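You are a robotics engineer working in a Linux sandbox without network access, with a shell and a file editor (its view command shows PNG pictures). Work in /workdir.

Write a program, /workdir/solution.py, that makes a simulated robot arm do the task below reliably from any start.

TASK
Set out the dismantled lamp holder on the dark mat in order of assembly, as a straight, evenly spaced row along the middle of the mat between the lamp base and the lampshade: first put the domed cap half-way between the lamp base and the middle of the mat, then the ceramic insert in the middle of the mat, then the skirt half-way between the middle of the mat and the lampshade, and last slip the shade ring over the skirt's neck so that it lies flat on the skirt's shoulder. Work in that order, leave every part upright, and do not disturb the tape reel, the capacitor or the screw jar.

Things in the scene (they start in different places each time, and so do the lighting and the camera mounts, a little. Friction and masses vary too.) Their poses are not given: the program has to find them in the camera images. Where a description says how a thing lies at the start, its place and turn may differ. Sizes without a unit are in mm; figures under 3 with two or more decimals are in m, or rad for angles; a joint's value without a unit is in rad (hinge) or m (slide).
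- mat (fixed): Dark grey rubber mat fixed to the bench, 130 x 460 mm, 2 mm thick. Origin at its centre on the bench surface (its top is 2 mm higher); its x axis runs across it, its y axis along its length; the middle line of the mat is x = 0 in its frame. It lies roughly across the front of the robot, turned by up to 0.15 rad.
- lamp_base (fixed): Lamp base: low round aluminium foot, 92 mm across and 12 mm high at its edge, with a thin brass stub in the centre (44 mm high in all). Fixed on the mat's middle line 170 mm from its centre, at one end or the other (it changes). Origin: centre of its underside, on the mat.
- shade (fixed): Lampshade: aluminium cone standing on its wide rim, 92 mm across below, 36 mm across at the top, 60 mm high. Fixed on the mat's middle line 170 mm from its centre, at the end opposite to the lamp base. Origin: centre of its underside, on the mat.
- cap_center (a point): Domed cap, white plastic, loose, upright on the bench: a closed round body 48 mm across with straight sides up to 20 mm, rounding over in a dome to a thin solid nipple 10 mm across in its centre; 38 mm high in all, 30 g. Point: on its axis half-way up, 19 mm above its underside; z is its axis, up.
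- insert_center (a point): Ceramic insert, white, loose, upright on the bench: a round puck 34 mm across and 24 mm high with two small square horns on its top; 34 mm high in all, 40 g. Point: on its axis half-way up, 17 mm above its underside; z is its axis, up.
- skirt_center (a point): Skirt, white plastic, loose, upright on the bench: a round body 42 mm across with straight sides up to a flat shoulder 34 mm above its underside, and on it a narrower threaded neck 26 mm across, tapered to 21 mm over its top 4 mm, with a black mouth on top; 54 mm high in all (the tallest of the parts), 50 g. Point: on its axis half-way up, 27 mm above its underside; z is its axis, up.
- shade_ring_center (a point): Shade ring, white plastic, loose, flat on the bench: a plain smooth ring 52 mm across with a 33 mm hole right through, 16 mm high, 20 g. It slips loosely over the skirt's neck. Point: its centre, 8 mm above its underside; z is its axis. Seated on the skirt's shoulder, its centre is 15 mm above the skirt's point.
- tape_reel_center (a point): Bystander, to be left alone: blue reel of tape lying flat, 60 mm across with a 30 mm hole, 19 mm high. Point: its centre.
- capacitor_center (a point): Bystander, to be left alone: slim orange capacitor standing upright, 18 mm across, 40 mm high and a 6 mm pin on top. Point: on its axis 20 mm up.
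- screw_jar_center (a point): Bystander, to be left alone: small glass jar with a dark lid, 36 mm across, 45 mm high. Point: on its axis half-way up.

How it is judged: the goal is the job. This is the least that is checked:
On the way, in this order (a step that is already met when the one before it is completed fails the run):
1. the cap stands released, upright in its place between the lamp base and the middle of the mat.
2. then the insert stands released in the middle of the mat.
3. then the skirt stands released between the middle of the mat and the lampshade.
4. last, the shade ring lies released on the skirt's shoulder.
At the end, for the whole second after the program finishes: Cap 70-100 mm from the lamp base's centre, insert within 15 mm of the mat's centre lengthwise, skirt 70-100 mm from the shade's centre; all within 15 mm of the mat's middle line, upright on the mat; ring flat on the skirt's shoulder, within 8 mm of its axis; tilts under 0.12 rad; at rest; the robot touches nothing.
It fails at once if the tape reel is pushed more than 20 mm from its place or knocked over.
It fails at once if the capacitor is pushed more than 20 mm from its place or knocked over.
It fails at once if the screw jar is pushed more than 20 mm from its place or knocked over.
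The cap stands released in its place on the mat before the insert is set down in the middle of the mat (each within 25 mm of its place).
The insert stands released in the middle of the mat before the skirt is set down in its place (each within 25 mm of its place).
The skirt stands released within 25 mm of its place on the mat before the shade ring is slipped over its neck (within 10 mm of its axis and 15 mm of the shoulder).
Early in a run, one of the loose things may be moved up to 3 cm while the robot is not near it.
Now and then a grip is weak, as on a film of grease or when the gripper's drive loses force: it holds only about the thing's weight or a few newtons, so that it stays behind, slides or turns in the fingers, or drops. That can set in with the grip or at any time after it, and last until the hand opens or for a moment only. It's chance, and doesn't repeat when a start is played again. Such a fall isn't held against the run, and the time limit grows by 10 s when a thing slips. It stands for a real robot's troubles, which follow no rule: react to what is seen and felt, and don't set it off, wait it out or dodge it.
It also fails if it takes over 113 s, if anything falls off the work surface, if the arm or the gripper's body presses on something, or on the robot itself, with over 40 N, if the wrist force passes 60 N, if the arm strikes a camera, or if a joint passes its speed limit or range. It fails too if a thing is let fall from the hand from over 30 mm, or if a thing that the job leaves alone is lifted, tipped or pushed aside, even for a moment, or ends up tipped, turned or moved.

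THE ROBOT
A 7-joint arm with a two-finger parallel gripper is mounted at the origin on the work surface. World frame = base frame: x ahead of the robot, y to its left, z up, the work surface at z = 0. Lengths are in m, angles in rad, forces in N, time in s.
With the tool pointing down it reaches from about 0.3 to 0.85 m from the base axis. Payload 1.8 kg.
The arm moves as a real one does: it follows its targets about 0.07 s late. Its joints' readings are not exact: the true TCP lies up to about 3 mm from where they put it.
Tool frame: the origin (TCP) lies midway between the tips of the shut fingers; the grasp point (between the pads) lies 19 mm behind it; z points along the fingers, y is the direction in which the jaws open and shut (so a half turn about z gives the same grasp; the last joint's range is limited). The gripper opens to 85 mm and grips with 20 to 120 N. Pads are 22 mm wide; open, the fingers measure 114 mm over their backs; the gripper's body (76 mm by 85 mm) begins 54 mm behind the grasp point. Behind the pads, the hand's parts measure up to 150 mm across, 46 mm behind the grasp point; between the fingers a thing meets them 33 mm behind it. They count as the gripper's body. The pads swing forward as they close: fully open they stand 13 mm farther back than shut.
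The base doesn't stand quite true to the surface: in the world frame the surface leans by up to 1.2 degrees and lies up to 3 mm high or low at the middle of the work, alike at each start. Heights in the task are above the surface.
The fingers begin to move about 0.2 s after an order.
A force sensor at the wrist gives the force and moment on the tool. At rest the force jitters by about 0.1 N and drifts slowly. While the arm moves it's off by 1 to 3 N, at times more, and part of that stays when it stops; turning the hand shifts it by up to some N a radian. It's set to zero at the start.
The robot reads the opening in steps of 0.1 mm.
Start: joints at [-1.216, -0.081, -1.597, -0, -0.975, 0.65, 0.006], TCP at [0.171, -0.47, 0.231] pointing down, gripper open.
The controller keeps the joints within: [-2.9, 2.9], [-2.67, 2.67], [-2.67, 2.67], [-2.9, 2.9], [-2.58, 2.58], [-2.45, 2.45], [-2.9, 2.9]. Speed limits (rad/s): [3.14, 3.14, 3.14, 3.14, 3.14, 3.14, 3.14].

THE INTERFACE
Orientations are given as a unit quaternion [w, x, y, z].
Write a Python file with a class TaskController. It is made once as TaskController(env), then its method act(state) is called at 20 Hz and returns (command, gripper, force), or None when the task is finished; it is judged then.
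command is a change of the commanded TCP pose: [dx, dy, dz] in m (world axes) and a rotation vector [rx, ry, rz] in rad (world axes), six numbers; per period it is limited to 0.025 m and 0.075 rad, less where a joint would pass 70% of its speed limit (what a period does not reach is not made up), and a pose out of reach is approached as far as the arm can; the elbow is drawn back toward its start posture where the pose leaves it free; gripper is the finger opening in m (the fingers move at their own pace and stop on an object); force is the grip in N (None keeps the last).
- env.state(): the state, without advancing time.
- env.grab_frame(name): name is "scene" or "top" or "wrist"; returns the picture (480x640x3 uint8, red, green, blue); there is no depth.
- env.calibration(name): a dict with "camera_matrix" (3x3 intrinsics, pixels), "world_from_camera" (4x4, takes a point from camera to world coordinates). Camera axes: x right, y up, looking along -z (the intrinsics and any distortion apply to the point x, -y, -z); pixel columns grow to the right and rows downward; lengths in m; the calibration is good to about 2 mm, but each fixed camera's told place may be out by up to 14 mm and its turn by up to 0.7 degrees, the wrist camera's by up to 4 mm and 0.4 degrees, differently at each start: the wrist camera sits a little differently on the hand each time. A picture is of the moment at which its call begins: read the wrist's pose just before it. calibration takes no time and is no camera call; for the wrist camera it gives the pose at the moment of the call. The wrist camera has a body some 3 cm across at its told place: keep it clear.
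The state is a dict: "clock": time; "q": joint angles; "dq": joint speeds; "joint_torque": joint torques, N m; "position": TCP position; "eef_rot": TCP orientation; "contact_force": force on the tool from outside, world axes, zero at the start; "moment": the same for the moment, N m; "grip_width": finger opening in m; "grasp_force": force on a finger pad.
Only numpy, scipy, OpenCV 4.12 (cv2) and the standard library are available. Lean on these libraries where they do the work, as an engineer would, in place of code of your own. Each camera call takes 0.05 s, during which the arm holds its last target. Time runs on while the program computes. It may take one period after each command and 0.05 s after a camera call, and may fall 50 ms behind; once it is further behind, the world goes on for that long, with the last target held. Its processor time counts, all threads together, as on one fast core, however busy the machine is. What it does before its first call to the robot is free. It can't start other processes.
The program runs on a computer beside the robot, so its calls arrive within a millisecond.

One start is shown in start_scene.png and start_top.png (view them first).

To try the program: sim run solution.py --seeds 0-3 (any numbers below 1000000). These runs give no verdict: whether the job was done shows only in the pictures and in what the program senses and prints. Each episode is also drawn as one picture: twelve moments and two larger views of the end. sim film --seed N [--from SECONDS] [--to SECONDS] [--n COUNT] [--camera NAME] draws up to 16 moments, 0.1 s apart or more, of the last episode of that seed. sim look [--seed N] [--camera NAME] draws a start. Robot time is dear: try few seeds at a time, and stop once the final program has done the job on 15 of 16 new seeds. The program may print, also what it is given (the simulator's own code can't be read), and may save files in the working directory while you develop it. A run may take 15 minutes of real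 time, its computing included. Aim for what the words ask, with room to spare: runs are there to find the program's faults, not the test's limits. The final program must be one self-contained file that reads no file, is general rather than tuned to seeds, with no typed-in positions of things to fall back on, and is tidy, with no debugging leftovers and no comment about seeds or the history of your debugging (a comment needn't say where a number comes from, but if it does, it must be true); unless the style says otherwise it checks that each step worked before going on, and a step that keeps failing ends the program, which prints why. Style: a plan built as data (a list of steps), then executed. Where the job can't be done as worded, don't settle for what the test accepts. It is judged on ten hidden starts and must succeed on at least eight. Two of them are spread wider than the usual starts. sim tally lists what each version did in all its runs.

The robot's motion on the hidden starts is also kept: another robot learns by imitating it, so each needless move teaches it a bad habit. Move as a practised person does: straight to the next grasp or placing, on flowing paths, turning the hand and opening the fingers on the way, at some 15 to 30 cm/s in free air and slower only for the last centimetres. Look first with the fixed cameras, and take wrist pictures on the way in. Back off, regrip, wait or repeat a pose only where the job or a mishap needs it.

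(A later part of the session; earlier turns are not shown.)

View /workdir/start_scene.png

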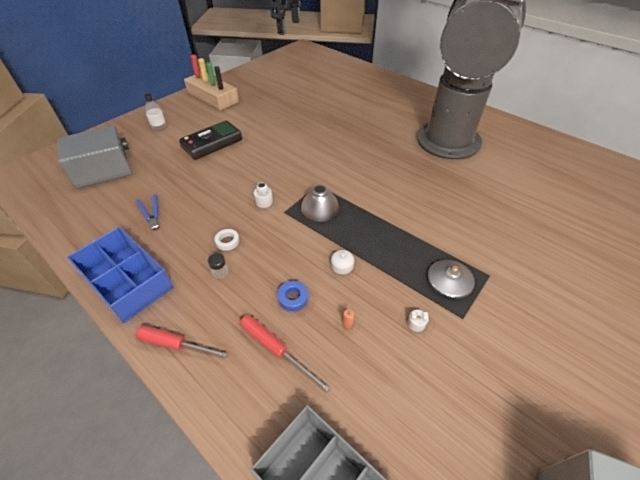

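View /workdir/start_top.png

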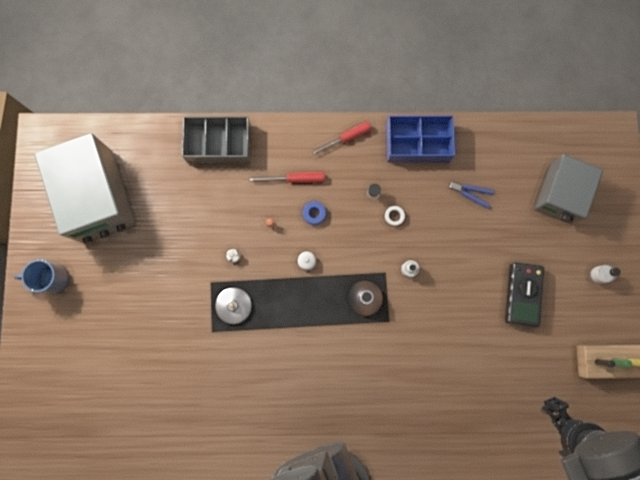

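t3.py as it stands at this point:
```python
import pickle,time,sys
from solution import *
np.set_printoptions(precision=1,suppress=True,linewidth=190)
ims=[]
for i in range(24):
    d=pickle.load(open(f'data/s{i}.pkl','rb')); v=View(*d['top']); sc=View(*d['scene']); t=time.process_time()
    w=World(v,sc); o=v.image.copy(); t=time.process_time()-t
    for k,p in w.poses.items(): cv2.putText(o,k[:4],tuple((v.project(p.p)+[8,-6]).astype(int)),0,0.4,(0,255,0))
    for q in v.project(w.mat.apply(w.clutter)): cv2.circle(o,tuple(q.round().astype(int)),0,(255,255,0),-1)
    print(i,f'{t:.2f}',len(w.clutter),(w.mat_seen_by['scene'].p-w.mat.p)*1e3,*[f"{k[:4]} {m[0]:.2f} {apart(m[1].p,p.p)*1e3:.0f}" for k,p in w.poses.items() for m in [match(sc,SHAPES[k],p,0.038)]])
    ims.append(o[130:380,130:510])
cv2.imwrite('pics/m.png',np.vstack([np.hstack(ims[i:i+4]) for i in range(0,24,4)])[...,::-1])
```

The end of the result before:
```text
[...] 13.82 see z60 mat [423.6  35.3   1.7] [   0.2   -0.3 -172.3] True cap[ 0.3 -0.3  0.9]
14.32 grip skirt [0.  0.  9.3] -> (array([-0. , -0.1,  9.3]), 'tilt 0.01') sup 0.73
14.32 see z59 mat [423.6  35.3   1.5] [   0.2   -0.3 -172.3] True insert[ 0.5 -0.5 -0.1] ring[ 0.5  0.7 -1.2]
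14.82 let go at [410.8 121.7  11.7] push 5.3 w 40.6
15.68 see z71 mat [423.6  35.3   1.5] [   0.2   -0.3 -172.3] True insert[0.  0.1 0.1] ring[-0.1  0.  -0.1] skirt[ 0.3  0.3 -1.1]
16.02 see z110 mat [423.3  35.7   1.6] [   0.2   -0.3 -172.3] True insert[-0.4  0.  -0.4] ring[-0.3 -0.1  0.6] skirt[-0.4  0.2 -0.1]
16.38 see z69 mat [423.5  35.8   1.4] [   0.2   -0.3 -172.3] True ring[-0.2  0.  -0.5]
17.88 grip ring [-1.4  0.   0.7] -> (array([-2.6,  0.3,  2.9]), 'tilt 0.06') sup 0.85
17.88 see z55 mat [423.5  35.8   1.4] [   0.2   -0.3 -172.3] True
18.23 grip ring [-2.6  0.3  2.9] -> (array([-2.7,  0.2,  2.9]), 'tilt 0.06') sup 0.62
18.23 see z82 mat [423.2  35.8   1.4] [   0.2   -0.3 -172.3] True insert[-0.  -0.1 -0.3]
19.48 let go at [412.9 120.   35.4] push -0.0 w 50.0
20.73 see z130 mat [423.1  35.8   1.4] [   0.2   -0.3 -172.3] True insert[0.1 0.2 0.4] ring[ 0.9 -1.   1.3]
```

```bash
cd /workdir; cat > frames.py <<'E'
import pickle,sys,cv2,numpy as np
log,fr,notes=pickle.load(open(f'data/run{sys.argv[1]}.pkl','rb'))
a,b=float(sys.argv[2]),float(sys.argv[3]); ims=[]
for n,st,c,im in fr:
    if a<=st['clock']<=b and (n=='wrist' or len(sys.argv)>4):
        im=cv2.resize(im,(480,360),interpolation=cv2.INTER_AREA); cv2.putText(im,f"{st['clock']:.2f}",(5,20),0,0.7,(0,255,0),2); ims.append(im)
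while len(ims)%4: ims.append(ims[0]*0)
cv2.imwrite('pics/m.png',np.vstack([np.hstack(ims[i:i+4]) for i in range(0,len(ims),4)])[...,::-1])
E
cat > trace.py <<'E'
import pickle,sys,numpy as np
np.set_printoptions(precision=1,suppress=True,linewidth=190,floatmode='fixed')
log,fr,notes=pickle.load(open(f'data/run{sys.argv[1]}.pkl','rb'))
a,b=float(sys.argv[2]),float(sys.argv[3]); prev=None
for st,h,o,push,t,off in log:
    if a<=st['clock']<=b and prev:
        v=(st['position']-prev['position'])/(st['clock']-prev['clock'])
        print(f"{st['clock']:.2f}",h[:3]*1e3,f"{np.degrees(h[3]):.0f}",st['position']*1e3,f"v{np.linalg.norm(v)*1e3:.0f} F",st['contact_force'],f"push {push:.1f} o{o*1e3:.0f} w{st['grip_width']*1e3:.1f} g{st['grasp_force']:.0f} {t*1e3:.0f}ms",off*1e3)
    prev=st
E
python3 frames.py 0 3 26; python3 trace.py 0 7 15; ls pics
```

View /workdir/pics/m.png

```text
7.08 [562.9 183.0  93.3] -72 [562.6 166.5  84.2] v245 F [2.5 1.1 2.8] push 2.0 o54 w62.0 g0 0ms [ 1.1 -6.0  8.6]
7.13 [567.8 193.0  98.3] -73 [562.0 169.8  88.5] v108 F [-0.5 -1.1 -0.3] push -0.8 o54 w62.0 g0 0ms [ 1.3 -6.3  8.7]
7.18 [573.4 204.2 101.8] -74 [562.3 176.8  94.8] v188 F [-3.2 -0.8 -0.1] push -0.4 o54 w56.2 g0 0ms [ 1.2 -6.6  8.7]
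7.23 [579.3 216.1 103.8] -75 [568.8 187.7 102.4] v297 F [0.9 2.4 0.3] push 0.0 o54 w54.0 g0 0ms [ 1.3 -6.8  8.9]
7.28 [587.0 231.8 104.8] -77 [574.2 198.6 107.5] v265 F [ 0.3 -0.9  0.3] push 0.0 o54 w54.0 g0 0ms [ 1.3 -7.1  9.2]
7.33 [594.8 247.5 104.8] -79 [579.6 210.5 109.5] v264 F [ 1.3 -1.6  0.2] push -0.1 o54 w54.0 g0 15ms [ 0.9 -8.2  9.5]
7.43 [600.8 259.6 104.0] -80 [589.8 234.1 108.2] v257 F [ 1.5  3.7 -1.5] push -1.2 o54 w54.0 g0 1ms [ 1.1 -8.0  9.6]
7.48 [606.7 271.5 102.3] -81 [591.3 239.5 107.8] v113 F [-2.3 -3.3 -0.3] push -0.0 o54 w54.0 g0 0ms [ 0.9 -8.4  9.8]
7.53 [612.3 282.8  99.2] -82 [600.2 253.3 107.4] v329 F [ 2.5  0.6 -0.4] push -0.1 o54 w54.0 g0 1ms [ 0.9 -8.7  9.9]
7.58 [617.3 292.9  94.7] -83 [606.5 267.9 106.0] v319 F [ 2.6  1.0 -0.8] push -0.3 o54 w54.0 g0 0ms [ 0.9 -8.9 10.1]
7.63 [622.4 303.4  87.0] -84 [612.6 280.0 103.3] v276 F [ 0.6  0.5 -0.2] push 0.1 o54 w54.0 g0 0ms [ 0.9 -9.0 10.3]
7.68 [626.7 311.1  79.5] -84 [618.1 290.3  98.8] v249 F [-0.5 -0.4  0.8] push 0.8 o54 w54.0 g0 21ms [ 0.7 -9.7 10.9]
7.78 [630.4 317.3  71.1] -85 [623.1 305.7  84.9] v214 F [ 1.8  2.5 -2.6] push -2.0 o54 w54.0 g0 0ms [ 0.7 -9.5 10.7]
7.83 [633.1 321.7  61.1] -85 [623.8 308.0  80.6] v98 F [-1.0 -1.7  0.1] push 0.5 o54 w54.0 g0 0ms [ 0.6 -9.7 10.8]
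7.88 [634.8 324.4  50.4] -85 [631.7 315.3  75.7] v237 F [3.7 1.2 2.9] push 2.8 o54 w54.0 g0 0ms [ 0.6 -9.8 11.0]
7.93 [635.7 325.5  50.4] -85 [635.2 321.7  67.0] v227 F [2.2 3.4 2.6] push 1.8 o54 w54.0 g0 1ms [ 1.1 -9.7 12.1]
7.98 [636.4 326.5  47.0] -85 [635.6 325.1  55.2] v245 F [ 1.0  0.8 -0.5] push -0.9 o54 w54.0 g0 0ms [ 1.1 -9.7 12.3]
8.03 [636.9 327.2  41.0] -85 [632.2 324.3  44.7] v222 F [ 0.9 -0.9 -4.1] push -3.9 o54 w54.0 g0 21ms [ 0.9 -9.8 12.2]
8.13 [637.1 327.6  33.8] -85 [634.3 325.5  41.3] v41 F [ 0.5 -1.3 -1.0] push -0.5 o54 w54.0 g0 0ms [ 0.8 -9.9 11.9]
8.18 [637.3 327.8  25.9] -85 [639.3 328.6  43.1] v123 F [1.4 0.5 1.8] push 1.6 o54 w54.0 g0 0ms [ 0.9 -9.8 12.1]
8.23 [637.4 327.9  19.8] -85 [643.5 331.7  40.4] v117 F [2.8 0.6 3.2] push 2.5 o54 w54.0 g0 0ms [ 1.2 -9.6 12.4]
8.28 [637.5 328.0  15.2] -85 [643.4 332.3  32.4] v160 F [ 2.9  0.2 -0.1] push -0.6 o54 w54.0 g0 0ms [ 1.5 -9.4 12.7]
8.33 [637.5 328.1  11.7] -85 [641.5 331.5  22.8] v197 F [ 2.1 -2.2 -0.1] push -0.4 o54 w54.0 g0 0ms [ 1.7 -9.2 12.8]
8.38 [637.5 328.1   8.7] -85 [639.3 330.5  14.8] v168 F [ 0.7 -1.3 -0.4] push -0.5 o54 w54.0 g0 0ms [ 2.0 -8.7 12.7]
8.43 [637.6 328.1   6.3] -85 [638.1 330.2   9.1] v115 F [ 0.5 -1.3 -1.2] push -0.9 o54 w54.0 g0 0ms [ 2.1 -8.4 12.2]
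8.48 [637.6 328.1   4.7] -85 [637.7 330.3   5.8] v68 F [ 1.3 -0.7 -0.5] push -0.1 o54 w54.0 g0 1ms [ 2.1 -8.0 11.7]
8.53 [637.6 328.1   4.1] -85 [637.8 330.5   4.1] v35 F [ 1.6  0.1 -1.0] push -0.5 o54 w54.0 g0 1ms [ 2.1 -7.6 11.4]
8.58 [637.6 328.1   3.9] -85 [638.0 330.6   3.3] v17 F [ 1.8 -0.2 -0.8] push -0.2 o0 w54.0 g0 0ms [ 2.2 -7.2 11.2]
8.63 [637.6 328.1   3.9] -85 [637.9 330.6   2.9] v7 F [ 1.7 -0.9 -0.7] push -0.0 o0 w54.0 g0 0ms [ 2.3 -6.8 11.0]
8.68 [637.6 328.1   3.9] -85 [637.7 330.6   2.6] v9 F [ 1.7 -0.5 -0.5] push 0.1 o0 w54.0 g0 12ms [ 2.3 -6.8 11.0]
8.78 [637.6 328.1   3.9] -85 [636.7 330.2   1.5] v15 F [ 2.2 -0.3 -0.6] push 0.0 o0 w54.0 g0 0ms [ 2.3 -6.8 11.0]
8.83 [637.6 328.1   3.9] -85 [636.6 330.1   1.3] v5 F [ 1.5 -0.4 -0.6] push -0.0 o0 w48.1 g0 0ms [ 2.3 -6.8 11.0]
8.88 [637.6 328.1   3.9] -85 [636.7 330.3   1.4] v4 F [ 1.5 -0.3 -0.6] push -0.0 o0 w40.8 g0 1ms [ 2.3 -6.8 11.0]
8.93 [637.6 328.1   3.9] -85 [637.0 330.5   1.5] v7 F [ 1.9 -0.1  1.8] push 1.8 o0 w33.3 g4 0ms [ 2.3 -6.8 11.0]
8.98 [637.6 328.1   3.9] -85 [637.7 330.7   2.3] v21 F [ 2.2 -0.4  0.5] push 0.3 o0 w32.2 g45 0ms [ 2.3 -6.8 11.0]
9.03 [637.6 328.1   4.1] -85 [637.4 330.6   1.7] v13 F [ 2.1 -1.3 17.4] push 16.7 o0 w32.3 g47 20ms [ 2.3 -6.7 10.9]
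9.08 [637.6 328.1   4.9] -85 [637.3 330.5   1.8] v4 F [ 1.4 -0.8 -0.3] push -0.7 o0 w32.2 g45 0ms [ 2.3 -6.6 10.8]
9.13 [637.6 328.1   6.9] -85 [637.2 330.5   1.8] v2 F [ 1.3 -0.7  1.7] push 0.9 o0 w32.2 g45 0ms [ 2.2 -6.5 10.7]
9.18 [637.6 328.0  10.5] -85 [637.2 330.5   1.8] v1 F [1.3 0.0 0.9] push 0.1 o0 w32.2 g45 1ms [ 2.2 -6.3 10.5]
9.23 [637.4 327.7  15.9] -85 [636.5 329.9   2.1] v20 F [ 1.3 -0.0 -1.8] push -2.0 o0 w33.1 g15 0ms [ 2.2 -6.3 10.3]
9.28 [637.1 326.8  23.0] -85 [635.5 328.8   4.0] v48 F [ 1.8 -0.5 -2.0] push -1.7 o0 w33.2 g10 0ms [ 2.1 -6.2 10.0]
9.33 [636.3 324.8  31.5] -85 [634.5 327.6   8.5] v95 F [ 2.2 -0.5 -2.6] push -1.7 o0 w33.2 g9 1ms [ 1.9 -6.2  9.6]
9.38 [634.9 321.4  40.4] -85 [633.8 326.5  15.5] v142 F [ 1.3 -0.7 -1.1] push -0.1 o0 w33.2 g9 0ms [ 1.8 -6.2  9.3]
9.43 [632.9 316.3  48.9] -85 [633.5 325.1  24.6] v186 F [ 1.4  1.0 -0.6] push 0.3 o0 w33.2 g9 0ms [ 1.6 -6.2  8.9]
9.48 [630.2 309.6  56.0] -85 [634.1 323.1  36.1] v234 F [ 0.4 -0.1 -0.1] push 0.5 o0 w33.2 g9 0ms [ 1.6 -6.1  8.7]
9.53 [625.7 298.3  63.1] -85 [635.5 320.0  48.6] v259 F [ 2.8  0.7 -0.6] push 0.1 o0 w33.2 g9 0ms [ 1.7 -6.0  8.7]
9.58 [620.1 284.2  67.8] -85 [635.0 314.6  59.1] v236 F [4.2 1.4 1.0] push 1.1 o0 w33.2 g9 39ms [ 2.2 -5.2  8.5]
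9.68 [615.3 272.1  69.6] -85 [628.5 297.5  71.4] v221 F [ 2.6 -2.0  2.4] push 2.0 o0 w33.2 g9 0ms [ 2.3 -5.2  9.0]
9.73 [610.3 259.6  70.4] -85 [626.0 291.4  72.1] v132 F [ 4.6  3.1 -1.1] push -1.1 o0 w33.2 g9 0ms [ 2.6 -4.9  9.2]
9.78 [605.3 247.1  70.5] -85 [616.7 277.6  72.5] v334 F [-0.5  0.7 -1.1] push -0.8 o0 w33.2 g9 0ms [ 2.7 -4.6  9.3]
9.83 [600.3 234.5  70.5] -85 [611.8 262.8  73.7] v311 F [ 1.5 -0.3 -0.2] push 0.1 o0 w33.2 g9 0ms [ 2.7 -4.5  9.4]
9.88 [595.3 222.0  70.5] -85 [607.8 249.7  74.6] v276 F [ 1.2 -1.3 -0.6] push -0.2 o0 w33.2 g9 0ms [ 2.9 -4.3  9.6]
9.93 [590.3 209.4  70.5] -85 [602.7 237.5  74.7] v264 F [ 0.5  1.0 -1.6] push -0.8 o0 w33.2 g9 0ms [ 3.0 -4.2  9.8]
9.98 [585.3 196.9  70.5] -85 [597.3 224.8  74.4] v277 F [-0.6  1.5 -1.8] push -0.7 o0 w33.2 g9 0ms [ 3.1 -4.1 10.0]
10.03 [580.3 184.4  70.5] -85 [592.1 211.7  74.0] v282 F [ 2.3  2.2 -2.6] push -1.0 o0 w33.2 g9 0ms [ 3.2 -4.0 10.2]
10.08 [575.3 171.8  70.5] -85 [587.0 199.0  73.8] v275 F [ 2.1  0.4 -0.8] push 0.5 o0 w33.2 g9 0ms [ 3.2 -3.9 10.3]
10.13 [570.3 159.3  70.5] -85 [582.0 186.4  73.7] v270 F [ 2.3  0.6 -3.3] push -1.4 o0 w33.2 g9 0ms [ 3.3 -3.8 10.5]
10.18 [565.3 146.7  70.4] -85 [577.0 173.8  73.7] v271 F [ 1.1  1.4 -0.8] push 0.7 o0 w33.2 g9 0ms [ 3.4 -3.7 10.6]
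10.23 [560.3 134.2  69.7] -85 [572.1 161.2  73.6] v272 F [-0.7  1.5 -0.4] push 0.8 o0 w33.2 g9 0ms [ 3.5 -3.6 10.8]
10.28 [555.5 122.1  68.0] -85 [567.2 148.6  73.5] v271 F [ 0.4 -1.3 -0.9] push 0.2 o0 w33.2 g9 0ms [ 3.6 -3.5 10.9]
10.33 [551.0 110.9  64.9] -85 [562.4 136.0  73.1] v268 F [ 2.4 -1.0 -1.5] push -0.3 o0 w33.2 g9 0ms [ 3.7 -3.4 11.1]
10.38 [547.2 101.3  60.3] -85 [557.9 123.7  72.1] v263 F [ 1.4 -0.7 -1.0] push 0.2 o0 w33.2 g9 0ms [ 3.8 -3.3 11.3]
10.43 [544.1  93.5  54.3] -85 [553.7 112.1  69.7] v252 F [ 2.2 -0.3  0.4] push 1.1 o0 w33.2 g9 0ms [ 3.9 -3.3 11.5]
10.48 [541.1  85.9  44.6] -85 [549.9 101.8  65.7] v234 F [ 2.4 -1.6  0.5] push 0.8 o0 w33.2 g9 0ms [ 4.0 -3.2 11.8]
10.53 [539.2  81.1  33.9] -85 [546.4  93.3  59.9] v218 F [ 2.4 -1.4  1.3] push 1.1 o0 w33.2 g9 43ms [ 4.3 -2.9 12.6]
10.63 [538.4  79.1  26.2] -85 [536.1  81.2  44.5] v221 F [ 0.2 -4.2 -2.6] push -2.1 o0 w33.2 g9 0ms [ 4.0 -3.1 12.5]
10.68 [538.1  78.2  19.9] -85 [537.5  80.3  39.8] v99 F [0.9 0.2 2.7] push 2.6 o0 w33.2 g9 0ms [ 4.0 -3.2 12.8]
10.73 [538.0  77.8  15.3] -85 [542.1  78.2  32.7] v175 F [ 5.2 -1.6  1.0] push 0.6 o0 w33.2 g9 0ms [ 4.2 -3.2 13.1]
10.78 [538.0  77.7  12.3] -85 [539.7  76.1  23.0] v203 F [ 0.5 -2.8 -1.0] push -1.0 o0 w33.2 g9 0ms [ 4.4 -3.6 13.1]
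10.83 [537.9  77.6  10.5] -85 [535.0  75.8  14.4] v197 F [ 0.2 -1.2 -3.0] push -2.4 o0 w33.2 g9 0ms [ 3.8 -3.9 13.1]
10.88 [537.9  77.6   9.4] -85 [532.7  75.6   8.8] v121 F [ 0.5 -0.6 -1.8] push -0.8 o0 w33.2 g9 0ms [ 2.9 -4.3 13.1]
10.93 [537.9  77.5   8.5] -85 [533.6  75.3   6.3] v52 F [ 1.2 -1.4 -2.1] push -0.8 o0 w33.2 g9 0ms [ 2.2 -4.7 13.1]
10.98 [537.9  77.5   7.5] -85 [536.0  75.8   5.4] v53 F [ 2.6 -0.7 -0.7] push 0.4 o0 w33.2 g9 0ms [ 1.9 -5.0 13.1]
11.03 [537.9  77.5   6.6] -85 [536.7  76.1   4.3] v28 F [ 2.1 -0.6  0.7] push 1.3 o0 w33.2 g10 0ms [ 1.7 -5.2 13.1]
11.08 [537.9  77.5   6.6] -85 [536.7  75.9   3.1] v23 F [ 0.5 -0.7 34.3] push 34.3 o48 w32.4 g46 0ms [ 1.7 -5.2 13.1]
11.13 [537.9  77.5   6.6] -85 [538.0  75.9   3.2] v26 F [ 2.4 -1.4 16.9] push 16.3 o48 w32.3 g47 0ms [ 1.7 -5.2 13.1]
11.18 [537.9  77.5   6.6] -85 [538.0  75.9   3.3] v1 F [ 0.8 -0.5 13.5] push 12.3 o48 w32.3 g47 0ms [ 1.7 -5.2 13.1]
11.23 [537.9  77.5   6.6] -85 [538.0  75.9   3.3] v1 F [ 0.8 -0.6  9.9] push 8.1 o48 w32.3 g46 0ms [ 1.7 -5.2 13.1]
11.28 [537.9  77.5   6.6] -85 [538.0  75.9   3.3] v0 F [ 0.9 -0.6 10.0] push 7.6 o48 w32.3 g46 0ms [ 1.7 -5.2 13.1]
11.33 [537.9  77.5   6.6] -85 [537.3  76.0   2.1] v29 F [ 1.5 -0.2 -0.6] push -2.4 o48 w38.3 g0 0ms [ 1.7 -5.2 13.1]
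11.38 [537.9  77.5   6.7] -85 [535.4  75.6   1.0] v43 F [-0.2 -0.7 -1.0] push -2.3 o48 w45.6 g0 4ms [ 1.6 -5.3 12.9]
11.43 [537.9  77.5   7.5] -85 [537.0  75.8   1.6] v34 F [ 2.4 -0.9 -1.6] push -2.2 o48 w48.0 g0 0ms [ 1.6 -5.4 12.6]
11.48 [537.9  77.5   9.5] -85 [537.6  75.7   2.3] v18 F [ 1.8 -0.4 -0.2] push -0.6 o48 w48.0 g0 1ms [ 1.6 -5.4 12.4]
11.53 [537.9  77.5  13.1] -85 [537.1  75.8   1.8] v13 F [ 1.6 -0.6 -0.7] push -0.7 o48 w48.0 g0 0ms [ 1.5 -5.5 12.1]
11.58 [537.9  77.5  18.5] -85 [536.6  76.0   1.8] v11 F [ 1.2 -0.3 -1.5] push -1.1 o48 w48.0 g0 0ms [ 1.5 -5.6 11.8]
11.63 [537.9  77.5  25.7] -85 [536.4  76.2   4.0] v44 F [ 1.7 -0.9 -0.7] push -0.2 o48 w48.0 g0 0ms [ 1.4 -5.7 11.3]
11.68 [538.0  77.4  34.6] -85 [535.8  76.4   9.4] v108 F [ 1.2 -1.8 -0.4] push 0.1 o48 w48.0 g0 1ms [ 1.3 -5.7 10.9]
11.73 [538.4  77.0  45.2] -85 [536.2  76.7  17.6] v163 F [ 2.9 -1.8 -0.7] push -0.2 o48 w48.0 g0 0ms [ 1.2 -5.7 10.5]
11.78 [539.7  75.7  56.7] -85 [537.2  76.9  27.9] v207 F [ 1.9 -1.9 -0.7] push -0.1 o48 w48.0 g0 0ms [ 1.2 -5.8 10.2]
11.83 [542.2  73.2  67.9] -85 [538.4  76.8  39.8] v240 F [ 0.3 -1.5 -1.0] push -0.3 o62 w48.0 g0 0ms [ 1.2 -5.8  9.9]
11.88 [547.4  68.0  80.4] -86 [540.1  77.0  52.8] v261 F [ 0.4 -1.9 -1.8] push -0.8 o62 w48.0 g0 0ms [ 1.2 -5.7  9.8]
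11.93 [554.8  60.5  90.2] -87 [542.8  76.6  65.9] v268 F [ 3.3 -0.6 -0.0] push 0.7 o62 w48.0 g0 12ms [ 1.0 -5.3  9.0]
12.03 [562.2  53.1  96.1] -87 [554.9  69.3  87.0] v255 F [ 4.1 -2.7  1.1] push 1.3 o62 w48.0 g0 0ms [ 1.3 -5.2  9.4]
12.08 [570.7  44.5 100.5] -88 [555.5  66.2  91.4] v108 F [ 0.9  3.1 -2.2] push -1.4 o62 w53.8 g0 0ms [ 1.4 -4.9  9.4]
12.13 [579.9  35.3 103.1] -89 [560.0  57.3  97.9] v236 F [-0.2 -0.7 -1.5] push -0.5 o62 w60.8 g0 0ms [ 1.2 -4.8  9.5]
12.18 [589.4  25.8 104.5] -90 [570.4  48.1 104.8] v311 F [ 3.8 -0.9  1.9] push 2.3 o62 w61.9 g0 0ms [ 1.2 -4.6  9.7]
12.23 [601.7  13.4 104.9] -91 [579.0  39.3 108.6] v257 F [1.4 0.3 1.7] push 1.5 o62 w62.0 g0 0ms [ 1.2 -4.4 10.0]
12.28 [614.1   0.8 104.2] -92 [587.9  29.5 109.6] v267 F [ 1.7  0.8 -0.7] push -0.6 o62 w62.0 g0 31ms [ 0.5 -3.6 10.2]
12.38 [623.6  -8.9 102.7] -93 [605.0   9.4 107.3] v264 F [ 3.8 -3.3 -2.0] push -1.4 o62 w62.0 g0 0ms [ 0.7 -3.8 10.3]
12.43 [632.7 -18.2 100.1] -93 [608.2   5.7 106.8] v99 F [-3.1  3.8  0.6] push 0.9 o62 w62.0 g0 0ms [ 0.4 -3.6 10.5]
12.48 [641.0 -26.6  96.3] -94 [621.3  -4.9 106.1] v337 F [1.8 2.3 0.9] push 0.8 o62 w62.0 g0 0ms [ 0.3 -3.4 10.6]
12.53 [647.8 -33.5  91.2] -94 [632.2 -17.5 104.1] v335 F [2.6 0.5 1.7] push 1.2 o62 w62.0 g0 1ms [ 0.3 -3.4 10.8]
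12.58 [653.2 -39.0  84.9] -95 [641.0 -26.2 100.2] v259 F [ 2.9 -0.7  0.0] push -0.4 o62 w62.0 g0 0ms [ 0.3 -3.3 11.0]
12.63 [657.0 -42.9  77.5] -95 [648.0 -33.1  94.7] v225 F [ 2.1 -0.0  1.1] push 0.5 o62 w62.0 g0 0ms [ 0.3 -3.3 11.2]
12.68 [659.9 -45.8  65.8] -95 [653.6 -39.6  88.1] v217 F [ 2.3 -2.5 -0.1] push -0.5 o62 w62.0 g0 0ms [ 0.3 -3.3 11.3]
12.73 [660.8 -46.7  52.8] -95 [657.6 -44.4  80.5] v197 F [ 2.7 -2.7  1.0] push 0.4 o62 w62.0 g0 41ms [ 0.2 -3.3 12.0]
12.83 [660.8 -46.7  43.1] -95 [658.1 -48.2  62.3] v186 F [-0.1 -1.2 -1.9] push -1.9 o62 w62.0 g0 0ms [ 0.1 -3.4 11.8]
12.88 [660.7 -46.7  34.9] -95 [660.8 -48.5  57.1] v118 F [-0.3 -0.3  0.6] push 0.4 o62 w62.0 g0 1ms [ 0.1 -3.5 12.1]
12.93 [660.7 -46.6  28.5] -95 [668.5 -48.9  50.7] v198 F [ 5.7 -1.6  1.3] push 0.8 o62 w62.0 g0 0ms [ 0.5 -3.6 12.4]
12.98 [660.6 -46.6  23.7] -95 [668.2 -49.1  40.7] v201 F [ 4.2 -2.4  1.0] push 0.3 o62 w62.0 g0 0ms [ 0.9 -3.7 12.7]
13.03 [660.6 -46.6  20.1] -95 [663.4 -48.8  29.7] v239 F [ 2.6 -1.8 -0.6] push -0.9 o62 w62.0 g0 0ms [ 1.0 -3.8 12.7]
13.08 [660.6 -46.5  17.0] -95 [659.6 -48.3  21.2] v186 F [ 3.1 -0.7 -1.5] push -1.2 o62 w62.0 g0 0ms [ 0.7 -4.1 12.2]
13.13 [660.6 -46.5  14.5] -95 [658.9 -48.2  16.3] v100 F [ 1.8 -1.0 -1.1] push -0.6 o62 w62.0 g0 0ms [ 0.5 -4.4 11.6]
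13.18 [660.6 -46.5  12.7] -95 [660.4 -48.4  14.1] v52 F [ 2.3 -0.6 -0.5] push -0.0 o62 w62.0 g0 0ms [ 0.5 -4.7 11.1]
13.23 [660.6 -46.5  12.0] -95 [662.2 -48.3  13.3] v40 F [ 2.9 -1.0 -0.7] push -0.1 o62 w62.0 g0 1ms [ 0.8 -5.0 11.0]
13.28 [660.5 -46.5  11.8] -95 [663.2 -48.0  12.6] v24 F [ 2.8 -1.1 -0.7] push -0.1 o0 w62.0 g0 1ms [ 1.3 -5.3 11.0]
13.33 [660.5 -46.5  11.8] -95 [662.8 -47.8  11.9] v18 F [ 2.7 -1.0 -0.4] push 0.2 o0 w62.0 g0 0ms [ 1.6 -5.5 11.0]
13.38 [660.5 -46.5  11.8] -95 [662.0 -47.7  11.1] v22 F [ 2.5 -1.0 -0.5] push 0.0 o0 w62.0 g0 13ms [ 1.6 -5.5 11.0]
13.48 [660.5 -46.5  11.8] -95 [660.9 -47.4   9.9] v17 F [ 1.8 -0.5 -0.5] push -0.0 o0 w62.0 g0 0ms [ 1.6 -5.5 11.0]
13.53 [660.5 -46.5  11.8] -95 [660.9 -47.4   9.8] v1 F [ 2.2 -0.4 -0.7] push -0.2 o0 w56.2 g0 0ms [ 1.6 -5.5 11.0]
13.58 [660.5 -46.5  11.8] -95 [661.2 -47.5  10.0] v8 F [ 2.5 -0.9 -0.3] push 0.2 o0 w48.9 g0 0ms [ 1.6 -5.5 11.0]
13.63 [660.5 -46.5  11.8] -95 [661.2 -47.4  10.1] v1 F [ 3.1 -1.6 12.3] push 12.2 o0 w41.4 g13 0ms [ 1.6 -5.5 11.0]
13.68 [660.5 -46.5  11.8] -95 [662.5 -47.5  10.9] v30 F [ 4.3 -0.9  0.2] push 0.1 o0 w40.6 g45 0ms [ 1.6 -5.5 11.0]
13.73 [660.5 -46.5  12.0] -95 [662.1 -47.4  10.4] v14 F [ 3.1 -0.8  6.9] push 6.2 o0 w40.6 g46 22ms [ 1.7 -5.5 10.9]
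13.78 [660.5 -46.5  12.7] -95 [661.8 -47.5  10.4] v5 F [ 2.9 -1.0  4.3] push 3.0 o0 w40.6 g46 0ms [ 1.8 -5.6 10.8]
13.83 [660.5 -46.5  14.7] -95 [661.8 -47.5  10.4] v0 F [ 2.5 -1.1  2.2] push 0.6 o0 w40.6 g46 0ms [ 1.8 -5.6 10.8]
13.88 [660.4 -46.4  18.3] -95 [661.8 -47.5  10.4] v0 F [ 2.7 -1.2  2.6] push 0.7 o0 w40.6 g46 0ms [ 1.9 -5.7 10.6]
13.93 [659.9 -46.0  23.7] -95 [661.3 -47.4  10.2] v11 F [ 3.2 -1.5  0.0] push -1.3 o0 w41.6 g11 0ms [ 1.9 -5.7 10.4]
13.98 [658.6 -44.9  30.5] -95 [658.7 -47.0  10.9] v54 F [ 2.0 -1.0 -0.6] push -1.3 o0 w41.8 g3 0ms [ 1.8 -5.7 10.1]
14.03 [656.0 -42.7  38.2] -95 [656.2 -46.7  14.8] v94 F [ 1.3 -0.5 -2.0] push -2.1 o0 w41.8 g2 0ms [ 1.7 -5.8  9.6]
14.08 [651.7 -39.4  45.6] -95 [655.5 -46.7  22.4] v153 F [ 2.1 -0.3  0.2] push 0.0 o0 w41.8 g2 0ms [ 1.5 -5.9  9.2]
14.13 [645.7 -35.0  52.0] -95 [655.8 -46.4  32.7] v207 F [ 2.4 -1.5 -0.9] push -0.7 o0 w41.7 g1 0ms [ 1.5 -6.0  9.0]
14.18 [640.4 -31.4  55.7] -95 [655.4 -44.1  43.7] v225 F [ 3.0 -1.0  1.0] push 0.8 o0 w35.5 g0 0ms [ 1.7 -6.3  8.9]
14.23 [636.9 -29.3  57.6] -95 [651.6 -39.7  52.8] v217 F [ 3.2 -1.2  0.3] push 0.1 o0 w27.6 g0 0ms [ 2.0 -6.5  9.0]
14.28 [635.5 -28.4  58.2] -95 [645.2 -34.7  59.1] v204 F [ 2.6 -0.6  1.0] push 0.6 o0 w19.5 g0 1ms [ 2.9 -7.1  9.6]
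14.33 [635.5 -28.4  58.2] -95 [640.4 -31.1  62.3] v136 F [ 2.0 -0.1  1.6] push 0.8 o62 w11.4 g0 0ms [ 2.9 -7.1  9.6]
14.38 [635.5 -28.4  58.2] -95 [637.5 -29.3  62.7] v68 F [ 2.5 -1.4  1.3] push 0.4 o62 w3.4 g0 0ms [ 2.9 -7.1  9.6]
14.43 [635.5 -28.4  58.2] -95 [636.1 -28.4  61.4] v42 F [1.7 0.0 9.1] push 7.5 o62 w0.1 g6 1ms [ 2.9 -7.1  9.6]
14.48 [635.5 -28.4  58.2] -95 [637.0 -28.5  61.5] v18 F [ 3.5 -0.5  6.5] push 4.3 o62 w0.1 g4 0ms [ 2.9 -7.1  9.6]
14.53 [635.5 -28.4  58.2] -95 [636.9 -28.7  61.6] v5 F [ 3.0 -0.8  6.7] push 3.9 o62 w0.1 g4 1ms [ 2.9 -7.1  9.6]
14.58 [635.5 -28.4  58.2] -95 [636.9 -28.6  61.3] v7 F [ 4.1 -0.9  0.8] push -1.4 o62 w6.0 g0 0ms [ 2.9 -7.1  9.6]
14.63 [635.5 -28.4  58.2] -95 [635.7 -28.4  60.4] v30 F [ 2.2 -0.8  3.0] push 0.5 o62 w13.3 g2 0ms [ 2.9 -7.1  9.6]
14.68 [635.5 -28.4  58.2] -95 [635.9 -28.6  60.4] v6 F [ 3.3 -0.8  0.2] push -1.7 o62 w20.8 g0 0ms [ 2.9 -7.1  9.6]
14.73 [635.5 -28.4  58.2] -95 [635.4 -28.6  60.2] v11 F [ 2.5 -1.3 -0.0] push -1.3 o62 w28.4 g0 0ms [ 2.9 -7.1  9.6]
14.78 [635.5 -28.4  58.2] -95 [635.0 -28.3  59.7] v15 F [ 2.8 -0.9  0.3] push -0.7 o62 w35.9 g0 0ms [ 2.9 -7.1  9.6]
14.83 [635.5 -28.4  58.2] -95 [634.5 -27.9  59.0] v20 F [ 2.0 -0.8 -0.6] push -1.1 o62 w43.3 g0 0ms [ 2.9 -7.1  9.6]
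14.88 [635.5 -28.4  58.2] -95 [634.2 -27.7  58.4] v13 F [ 2.4 -1.4 -0.7] push -0.8 o62 w50.7 g0 0ms [ 2.9 -7.1  9.6]
14.93 [635.5 -28.4  58.4] -95 [634.1 -27.5  58.1] v7 F [ 2.5 -1.2 -0.5] push -0.4 o62 w58.1 g0 1ms [ 2.8 -7.0  9.6]
14.98 [635.5 -28.4  59.2] -95 [634.2 -27.4  57.9] v5 F [ 2.5 -0.9 -0.4] push -0.3 o62 w61.8 g0 0ms [ 2.7 -7.0  9.6]
film_26_0.png
film_26_1.png
film_28_0.png
film_28_1.png
look_1.png
look_2.png
look_3.png
look_4.png
look_5.png
look_6.png
m.png
m0.png
m1.png
m2.png
```

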